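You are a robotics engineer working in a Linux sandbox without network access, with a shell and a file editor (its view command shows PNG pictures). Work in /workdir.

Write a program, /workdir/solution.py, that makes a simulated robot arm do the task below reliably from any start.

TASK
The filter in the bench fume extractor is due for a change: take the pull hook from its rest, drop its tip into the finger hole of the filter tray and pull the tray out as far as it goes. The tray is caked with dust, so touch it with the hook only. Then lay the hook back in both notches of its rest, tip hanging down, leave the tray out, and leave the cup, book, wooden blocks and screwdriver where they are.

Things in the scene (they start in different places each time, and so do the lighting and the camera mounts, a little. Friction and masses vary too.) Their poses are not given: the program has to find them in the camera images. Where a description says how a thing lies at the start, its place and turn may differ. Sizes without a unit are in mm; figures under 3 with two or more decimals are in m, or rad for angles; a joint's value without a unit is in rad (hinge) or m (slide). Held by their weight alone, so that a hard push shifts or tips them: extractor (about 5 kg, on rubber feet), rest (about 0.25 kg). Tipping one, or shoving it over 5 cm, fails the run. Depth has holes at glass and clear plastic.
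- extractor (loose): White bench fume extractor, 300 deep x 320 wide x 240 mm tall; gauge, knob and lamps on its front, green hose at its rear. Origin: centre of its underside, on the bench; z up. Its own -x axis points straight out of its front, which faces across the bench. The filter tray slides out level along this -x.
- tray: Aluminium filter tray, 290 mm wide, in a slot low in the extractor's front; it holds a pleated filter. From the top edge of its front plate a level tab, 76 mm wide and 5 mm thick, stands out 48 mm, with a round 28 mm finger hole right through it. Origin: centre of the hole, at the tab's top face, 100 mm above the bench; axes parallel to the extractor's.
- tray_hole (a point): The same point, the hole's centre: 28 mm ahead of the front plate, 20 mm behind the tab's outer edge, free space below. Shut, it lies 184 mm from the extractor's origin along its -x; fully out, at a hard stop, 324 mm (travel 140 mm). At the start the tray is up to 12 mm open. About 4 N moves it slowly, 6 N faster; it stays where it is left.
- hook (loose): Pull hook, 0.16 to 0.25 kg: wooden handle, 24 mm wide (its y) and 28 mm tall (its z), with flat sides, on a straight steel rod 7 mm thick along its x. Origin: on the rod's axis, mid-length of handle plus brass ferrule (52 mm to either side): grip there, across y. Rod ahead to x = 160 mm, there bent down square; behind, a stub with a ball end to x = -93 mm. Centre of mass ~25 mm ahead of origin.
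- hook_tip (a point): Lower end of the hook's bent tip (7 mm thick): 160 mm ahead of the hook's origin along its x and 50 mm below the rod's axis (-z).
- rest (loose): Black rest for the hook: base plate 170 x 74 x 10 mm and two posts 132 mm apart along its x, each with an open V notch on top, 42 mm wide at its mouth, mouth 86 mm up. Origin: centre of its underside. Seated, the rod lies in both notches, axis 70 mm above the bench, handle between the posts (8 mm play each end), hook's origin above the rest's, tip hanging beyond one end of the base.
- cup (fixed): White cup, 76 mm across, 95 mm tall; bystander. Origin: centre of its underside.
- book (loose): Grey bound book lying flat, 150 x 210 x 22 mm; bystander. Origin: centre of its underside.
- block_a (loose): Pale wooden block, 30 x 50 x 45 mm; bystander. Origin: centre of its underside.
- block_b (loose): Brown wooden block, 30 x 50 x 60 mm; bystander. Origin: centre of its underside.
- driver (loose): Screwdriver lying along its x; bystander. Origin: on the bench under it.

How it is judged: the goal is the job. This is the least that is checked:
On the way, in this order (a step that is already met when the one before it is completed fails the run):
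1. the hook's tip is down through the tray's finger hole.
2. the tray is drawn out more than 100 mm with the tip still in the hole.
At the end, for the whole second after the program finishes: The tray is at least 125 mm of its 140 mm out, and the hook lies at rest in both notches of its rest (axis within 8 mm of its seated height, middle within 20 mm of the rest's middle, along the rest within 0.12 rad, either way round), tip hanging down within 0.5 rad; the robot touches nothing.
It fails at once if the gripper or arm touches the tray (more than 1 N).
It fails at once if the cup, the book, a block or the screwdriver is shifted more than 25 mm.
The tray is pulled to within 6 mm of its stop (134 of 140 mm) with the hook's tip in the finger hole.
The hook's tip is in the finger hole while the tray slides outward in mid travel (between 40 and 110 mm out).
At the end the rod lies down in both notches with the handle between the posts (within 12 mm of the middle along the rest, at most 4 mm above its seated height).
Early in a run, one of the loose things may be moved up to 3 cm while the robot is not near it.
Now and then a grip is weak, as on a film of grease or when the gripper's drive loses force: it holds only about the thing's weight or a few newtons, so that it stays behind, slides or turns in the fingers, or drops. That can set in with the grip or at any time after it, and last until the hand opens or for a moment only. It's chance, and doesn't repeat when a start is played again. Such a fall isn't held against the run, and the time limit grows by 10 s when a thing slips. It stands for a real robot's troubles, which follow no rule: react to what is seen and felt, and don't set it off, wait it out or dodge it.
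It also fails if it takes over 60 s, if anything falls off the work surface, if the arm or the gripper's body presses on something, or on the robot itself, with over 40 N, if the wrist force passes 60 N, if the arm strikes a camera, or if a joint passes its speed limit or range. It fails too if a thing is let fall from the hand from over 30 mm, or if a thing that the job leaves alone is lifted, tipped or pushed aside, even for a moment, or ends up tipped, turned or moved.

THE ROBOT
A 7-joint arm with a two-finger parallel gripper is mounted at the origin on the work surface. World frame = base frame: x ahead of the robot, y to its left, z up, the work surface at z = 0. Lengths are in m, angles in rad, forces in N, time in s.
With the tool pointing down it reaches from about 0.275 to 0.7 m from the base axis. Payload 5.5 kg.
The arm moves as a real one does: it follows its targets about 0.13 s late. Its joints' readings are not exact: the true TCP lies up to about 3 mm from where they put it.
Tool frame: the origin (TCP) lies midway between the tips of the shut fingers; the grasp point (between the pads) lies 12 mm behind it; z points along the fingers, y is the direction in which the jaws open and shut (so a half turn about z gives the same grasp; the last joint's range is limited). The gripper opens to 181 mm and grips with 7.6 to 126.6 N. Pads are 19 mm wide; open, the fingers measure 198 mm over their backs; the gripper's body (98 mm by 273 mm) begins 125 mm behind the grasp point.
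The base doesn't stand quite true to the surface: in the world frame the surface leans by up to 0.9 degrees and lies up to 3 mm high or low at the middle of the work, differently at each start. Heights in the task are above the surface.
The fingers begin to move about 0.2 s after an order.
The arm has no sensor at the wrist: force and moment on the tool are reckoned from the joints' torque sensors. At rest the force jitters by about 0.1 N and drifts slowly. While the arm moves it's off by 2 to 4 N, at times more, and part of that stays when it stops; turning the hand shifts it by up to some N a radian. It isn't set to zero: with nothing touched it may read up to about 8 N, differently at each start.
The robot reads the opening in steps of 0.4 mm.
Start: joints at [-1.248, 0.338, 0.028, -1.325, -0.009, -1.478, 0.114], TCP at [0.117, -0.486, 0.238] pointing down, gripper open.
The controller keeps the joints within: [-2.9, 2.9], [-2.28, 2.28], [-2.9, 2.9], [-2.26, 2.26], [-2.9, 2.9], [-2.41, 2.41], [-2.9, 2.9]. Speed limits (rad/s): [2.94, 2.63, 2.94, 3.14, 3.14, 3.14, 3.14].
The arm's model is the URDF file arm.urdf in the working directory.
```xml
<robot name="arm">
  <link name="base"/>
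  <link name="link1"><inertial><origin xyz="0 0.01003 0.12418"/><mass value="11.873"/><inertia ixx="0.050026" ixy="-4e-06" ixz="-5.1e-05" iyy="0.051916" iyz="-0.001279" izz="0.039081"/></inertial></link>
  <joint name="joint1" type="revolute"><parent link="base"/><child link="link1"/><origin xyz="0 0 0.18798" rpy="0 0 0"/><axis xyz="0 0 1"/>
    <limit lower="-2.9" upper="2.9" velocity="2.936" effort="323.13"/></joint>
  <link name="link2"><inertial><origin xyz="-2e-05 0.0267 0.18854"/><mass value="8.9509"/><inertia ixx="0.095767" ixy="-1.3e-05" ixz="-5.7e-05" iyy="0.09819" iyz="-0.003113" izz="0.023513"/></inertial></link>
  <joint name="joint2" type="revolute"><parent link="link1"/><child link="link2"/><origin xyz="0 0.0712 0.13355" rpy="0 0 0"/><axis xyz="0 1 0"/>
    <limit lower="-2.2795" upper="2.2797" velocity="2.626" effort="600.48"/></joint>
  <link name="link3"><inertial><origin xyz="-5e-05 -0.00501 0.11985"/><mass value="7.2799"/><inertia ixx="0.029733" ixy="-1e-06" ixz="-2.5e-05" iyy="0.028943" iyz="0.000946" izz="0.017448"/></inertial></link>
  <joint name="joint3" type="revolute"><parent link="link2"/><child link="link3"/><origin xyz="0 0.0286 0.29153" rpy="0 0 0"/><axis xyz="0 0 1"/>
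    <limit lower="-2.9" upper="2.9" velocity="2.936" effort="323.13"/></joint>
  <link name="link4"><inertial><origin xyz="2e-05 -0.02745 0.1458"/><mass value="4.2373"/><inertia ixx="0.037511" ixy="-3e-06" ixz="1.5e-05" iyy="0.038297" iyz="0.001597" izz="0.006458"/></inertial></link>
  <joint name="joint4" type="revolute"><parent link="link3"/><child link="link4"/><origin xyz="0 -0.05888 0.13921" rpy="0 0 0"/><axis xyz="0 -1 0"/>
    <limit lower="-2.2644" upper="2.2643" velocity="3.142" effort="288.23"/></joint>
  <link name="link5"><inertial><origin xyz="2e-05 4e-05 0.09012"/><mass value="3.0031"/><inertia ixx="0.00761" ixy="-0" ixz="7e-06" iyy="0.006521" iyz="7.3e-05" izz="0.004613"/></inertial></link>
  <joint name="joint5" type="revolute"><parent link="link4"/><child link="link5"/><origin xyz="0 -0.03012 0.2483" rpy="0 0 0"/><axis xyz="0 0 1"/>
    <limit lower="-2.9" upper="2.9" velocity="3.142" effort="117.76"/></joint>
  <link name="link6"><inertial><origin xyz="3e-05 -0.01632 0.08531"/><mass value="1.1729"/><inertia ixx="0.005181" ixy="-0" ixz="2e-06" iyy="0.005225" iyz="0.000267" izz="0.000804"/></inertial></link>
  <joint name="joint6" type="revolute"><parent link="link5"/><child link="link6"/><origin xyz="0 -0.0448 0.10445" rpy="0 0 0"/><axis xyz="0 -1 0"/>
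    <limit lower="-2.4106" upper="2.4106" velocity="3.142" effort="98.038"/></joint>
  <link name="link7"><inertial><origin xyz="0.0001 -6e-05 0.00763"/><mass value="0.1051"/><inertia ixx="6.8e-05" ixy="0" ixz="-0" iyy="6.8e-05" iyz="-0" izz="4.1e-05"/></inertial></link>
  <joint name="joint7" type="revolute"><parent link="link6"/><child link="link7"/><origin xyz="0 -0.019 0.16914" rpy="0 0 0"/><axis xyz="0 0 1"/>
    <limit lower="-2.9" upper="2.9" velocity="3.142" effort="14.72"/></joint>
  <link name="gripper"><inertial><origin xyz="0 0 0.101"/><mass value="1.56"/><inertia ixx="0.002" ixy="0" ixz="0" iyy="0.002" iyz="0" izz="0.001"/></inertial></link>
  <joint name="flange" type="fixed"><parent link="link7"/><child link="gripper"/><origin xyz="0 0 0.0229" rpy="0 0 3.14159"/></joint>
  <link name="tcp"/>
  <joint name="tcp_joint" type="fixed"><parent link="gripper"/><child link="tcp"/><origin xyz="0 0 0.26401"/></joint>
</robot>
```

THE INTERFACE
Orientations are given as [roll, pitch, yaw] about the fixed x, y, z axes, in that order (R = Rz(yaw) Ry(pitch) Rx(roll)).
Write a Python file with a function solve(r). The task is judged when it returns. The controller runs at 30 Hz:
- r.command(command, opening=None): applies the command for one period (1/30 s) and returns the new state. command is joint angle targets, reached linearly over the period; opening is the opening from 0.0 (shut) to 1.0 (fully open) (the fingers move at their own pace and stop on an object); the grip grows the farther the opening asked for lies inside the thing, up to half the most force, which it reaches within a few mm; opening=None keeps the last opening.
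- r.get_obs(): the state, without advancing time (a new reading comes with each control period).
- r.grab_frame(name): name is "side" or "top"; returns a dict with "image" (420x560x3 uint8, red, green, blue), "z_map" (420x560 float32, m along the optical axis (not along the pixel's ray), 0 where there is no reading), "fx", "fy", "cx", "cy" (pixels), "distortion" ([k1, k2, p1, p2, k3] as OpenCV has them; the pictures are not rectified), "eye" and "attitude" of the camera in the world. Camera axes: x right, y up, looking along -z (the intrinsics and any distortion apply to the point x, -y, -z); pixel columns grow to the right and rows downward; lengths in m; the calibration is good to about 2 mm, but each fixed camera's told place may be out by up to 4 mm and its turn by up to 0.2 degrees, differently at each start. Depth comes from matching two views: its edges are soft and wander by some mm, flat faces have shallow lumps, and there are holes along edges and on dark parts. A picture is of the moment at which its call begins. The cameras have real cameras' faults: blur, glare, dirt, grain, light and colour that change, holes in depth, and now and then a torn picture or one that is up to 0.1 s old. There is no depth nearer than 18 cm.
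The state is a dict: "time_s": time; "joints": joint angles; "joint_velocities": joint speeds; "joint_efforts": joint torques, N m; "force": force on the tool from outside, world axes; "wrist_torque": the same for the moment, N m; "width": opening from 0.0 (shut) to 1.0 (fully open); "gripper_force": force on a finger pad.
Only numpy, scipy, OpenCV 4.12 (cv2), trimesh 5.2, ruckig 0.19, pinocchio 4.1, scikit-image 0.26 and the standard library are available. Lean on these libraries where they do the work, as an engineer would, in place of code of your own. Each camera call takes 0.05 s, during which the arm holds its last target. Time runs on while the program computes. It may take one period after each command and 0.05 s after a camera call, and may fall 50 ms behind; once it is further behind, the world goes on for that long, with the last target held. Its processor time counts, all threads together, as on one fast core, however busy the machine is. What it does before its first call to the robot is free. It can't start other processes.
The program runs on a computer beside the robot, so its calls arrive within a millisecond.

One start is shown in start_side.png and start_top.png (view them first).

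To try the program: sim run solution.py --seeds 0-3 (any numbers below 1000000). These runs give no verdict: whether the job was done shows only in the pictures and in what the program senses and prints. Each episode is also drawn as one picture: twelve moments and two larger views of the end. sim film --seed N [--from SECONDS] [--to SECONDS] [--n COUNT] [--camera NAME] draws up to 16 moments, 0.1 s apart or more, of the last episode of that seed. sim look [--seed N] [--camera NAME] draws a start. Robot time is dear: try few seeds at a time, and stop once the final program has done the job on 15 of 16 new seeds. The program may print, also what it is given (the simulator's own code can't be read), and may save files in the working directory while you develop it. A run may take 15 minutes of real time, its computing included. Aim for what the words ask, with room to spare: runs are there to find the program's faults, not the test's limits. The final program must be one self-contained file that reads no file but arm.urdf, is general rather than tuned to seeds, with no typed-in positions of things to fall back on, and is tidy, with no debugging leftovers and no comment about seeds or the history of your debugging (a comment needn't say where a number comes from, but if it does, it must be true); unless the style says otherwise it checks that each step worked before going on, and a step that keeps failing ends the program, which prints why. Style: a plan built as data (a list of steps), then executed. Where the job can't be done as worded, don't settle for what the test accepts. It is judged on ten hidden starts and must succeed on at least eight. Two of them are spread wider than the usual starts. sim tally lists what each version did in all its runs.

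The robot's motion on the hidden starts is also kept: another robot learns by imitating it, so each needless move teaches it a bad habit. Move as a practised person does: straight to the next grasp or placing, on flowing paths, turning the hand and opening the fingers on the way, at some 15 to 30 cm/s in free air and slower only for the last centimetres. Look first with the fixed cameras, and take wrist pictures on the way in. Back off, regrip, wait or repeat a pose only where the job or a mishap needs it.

View /workdir/start_side.png

View /workdir/start_top.png

```bash
cd /workdir; ls -la; sim --help; cat arm.urdf | head -5; nproc; python3 -V
```

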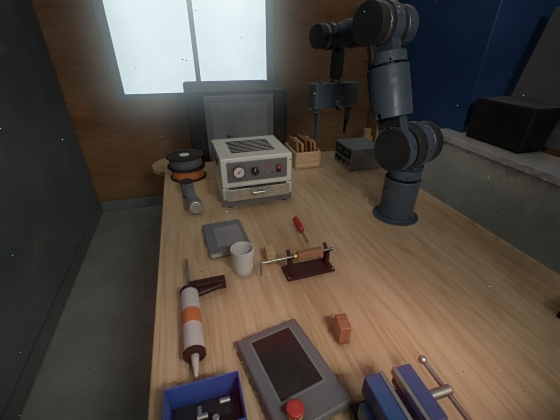

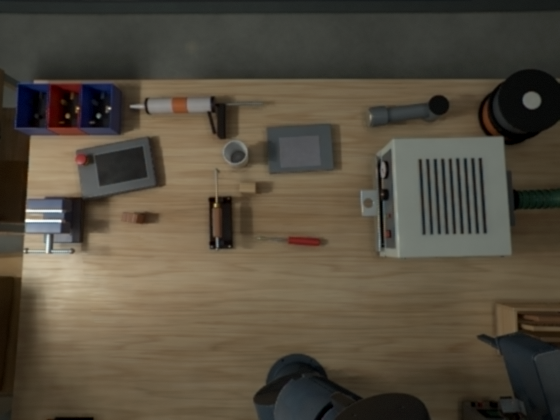

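```text
total 496
drwxr-xr-x  3 agent agent   4096 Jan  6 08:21 .
drwxr-xr-x 23 root  root    4096 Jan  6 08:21 ..
-rw-r--r--  1 agent agent   3493 Jan  1  1970 arm.urdf
drwxr-xr-x  2 agent agent   4096 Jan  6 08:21 pics
-rw-r--r--  1 agent agent 260855 Jan  1  1970 start_side.png
-rw-r--r--  1 agent agent 227476 Jan  1  1970 start_top.png
usage: sim [-h] {run,look,film,tally} ...

positional arguments:
  {run,look,film,tally}

options:
  -h, --help            show this help message and exit
<robot name="arm">
  <link name="base"/>
  <link name="link1"><inertial><origin xyz="0 0.01003 0.12418"/><mass value="11.873"/><inertia ixx="0.050026" ixy="-4e-06" ixz="-5.1e-05" iyy="0.051916" iyz="-0.001279" izz="0.039081"/></inertial></link>
  <joint name="joint1" type="revolute"><parent link="base"/><child link="link1"/><origin xyz="0 0 0.18798" rpy="0 0 0"/><axis xyz="0 0 1"/>
    <limit lower="-2.9" upper="2.9" velocity="2.936" effort="323.13"/></joint>
4
Python 3.13.15
```

```bash
cd /workdir; sim run --help; sim look --help; sim film --help; ls pics; mkdir -p data; cat > cap.py <<'E'
import pickle, time, numpy as np, os
def solve(r):
    o=r.get_obs(); print(o)
    fr=[(n,r.grab_frame(n)) for n in ["top","side"]*3]
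    for n,f in fr[:2]: print(n,{k:v for k,v in f.items() if k not in("image","z_map")})
    k=len(os.listdir('/workdir/data'))
    pickle.dump((o,fr),open(f'/workdir/data/cap_{time.time():.3f}_{os.getpid()}.pkl','wb'))
E
sim run cap.py --seeds 0-1; ls data pics
```

```text
usage: sim run [-h] [--seeds SEEDS] [--film] program

positional arguments:
  program

options:
  -h, --help     show this help message and exit
  --seeds SEEDS
  --film
usage: sim look [-h] [--seed SEED] [--camera CAMERA]

options:
  -h, --help       show this help message and exit
  --seed SEED
  --camera CAMERA
usage: sim film [-h] [--seed SEED] [--from START] [--to STOP] [--n N]
                [--camera CAMERA]

options:
  -h, --help       show this help message and exit
  --seed SEED
  --from START
  --to STOP
  --n N
  --camera CAMERA
seed 0: ran (1.6 s)
  peaks (forces smoothed over 0.04 s; joint_speed as a share of its limit): {'wrist_N': 0.03, 'joint_speed': 0.0}
  printed:
    {'time_s': 0.0, 'joints': array([-1.24819929,  0.33867124,  0.02808503, -1.32553963, -0.00920343,
           -1.47850836,  0.11410404]), 'joint_velocities': array([-0.00124363, -0.0004193 , -0.00067083, -0.00054093,  0.00056849,
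            0.00221656,  0.00055445]), 'joint_efforts': array([ -1.75522139, -56.65357843,  -4.64112459,  27.83981752,
            -3.51688768,   0.66378492,   0.14906617]), 'force': array([ 2.1973759 ,  2.4058293 , -3.91382249]), 'wrist_torque': array([ 0.41465043, -0.18840164,  0.11480079]), 'gripper_force': 0.0, 'width': 0.9990986507409865}
    top {'fx': 383.55333333333334, 'fy': 383.55333333333334, 'cx': 279.5, 'cy': 209.5, 'distortion': array([-0.05,  0.06,  0.  ,  0.  ,  0.  ]), 'eye': array([0.42895753, 0.02471086, 1.23728353]), 'attitude': array([ 0.10107591,  0.00862231, -1.55830334])}
    side {'fx': 306.5241666666667, 'fy': 306.5241666666667, 'cx': 284.5283333333333, 'cy': 218.31416666666667, 'distortion': array([0., 0., 0., 0., 0.]), 'eye': array([0.80822742, 0.97605354, 0.70436589]), 'attitude': array([1.00859813e+00, 2.23213678e-03, 2.87269806e+00])}
seed 1: ran (1.6 s)
  peaks (forces smoothed over 0.04 s; joint_speed as a share of its limit): {'wrist_N': 0.07, 'joint_speed': 0.0}
  printed:
    {'time_s': 0.0, 'joints': array([-1.24820609,  0.33867272,  0.02807285, -1.3255415 , -0.00920703,
           -1.4785    ,  0.11409912]), 'joint_velocities': array([-9.97054048e-04, -1.53265185e-05,  1.35657391e-03,  9.79764312e-04,
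            9.20713156e-05,  9.60637881e-04,  7.90904104e-04]), 'joint_efforts': array([ 1.08754485e+00, -7.21881589e+01, -2.90651424e+00,  3.42534774e+01,
           -1.43052417e+00, -6.09333074e-01,  3.07756182e-02]), 'force': array([-0.14386945, -3.5894193 , -1.04419598]), 'wrist_torque': array([ 0.00137417, -0.01439848,  0.00726549]), 'gripper_force': 0.0, 'width': 0.9990986507409865}
    top {'fx': 383.55333333333334, 'fy': 383.55333333333334, 'cx': 279.5, 'cy': 209.5, 'distortion': array([-0.05,  0.06,  0.  ,  0.  ,  0.  ]), 'eye': array([0.44560238, 0.05596277, 1.21935467]), 'attitude': array([ 0.09175896, -0.02752694, -1.5562501 ])}
    side {'fx': 306.5241666666667, 'fy': 306.5241666666667, 'cx': 284.5283333333333, 'cy': 218.31416666666667, 'distortion': array([0., 0., 0., 0., 0.]), 'eye': array([0.83300177, 0.9801094 , 0.68510132]), 'attitude': array([ 1.03437657, -0.0089193 ,  2.83892696])}
2 run
data:
cap_1799223739.784_937.pkl
cap_1799223739.810_936.pkl

pics:
```

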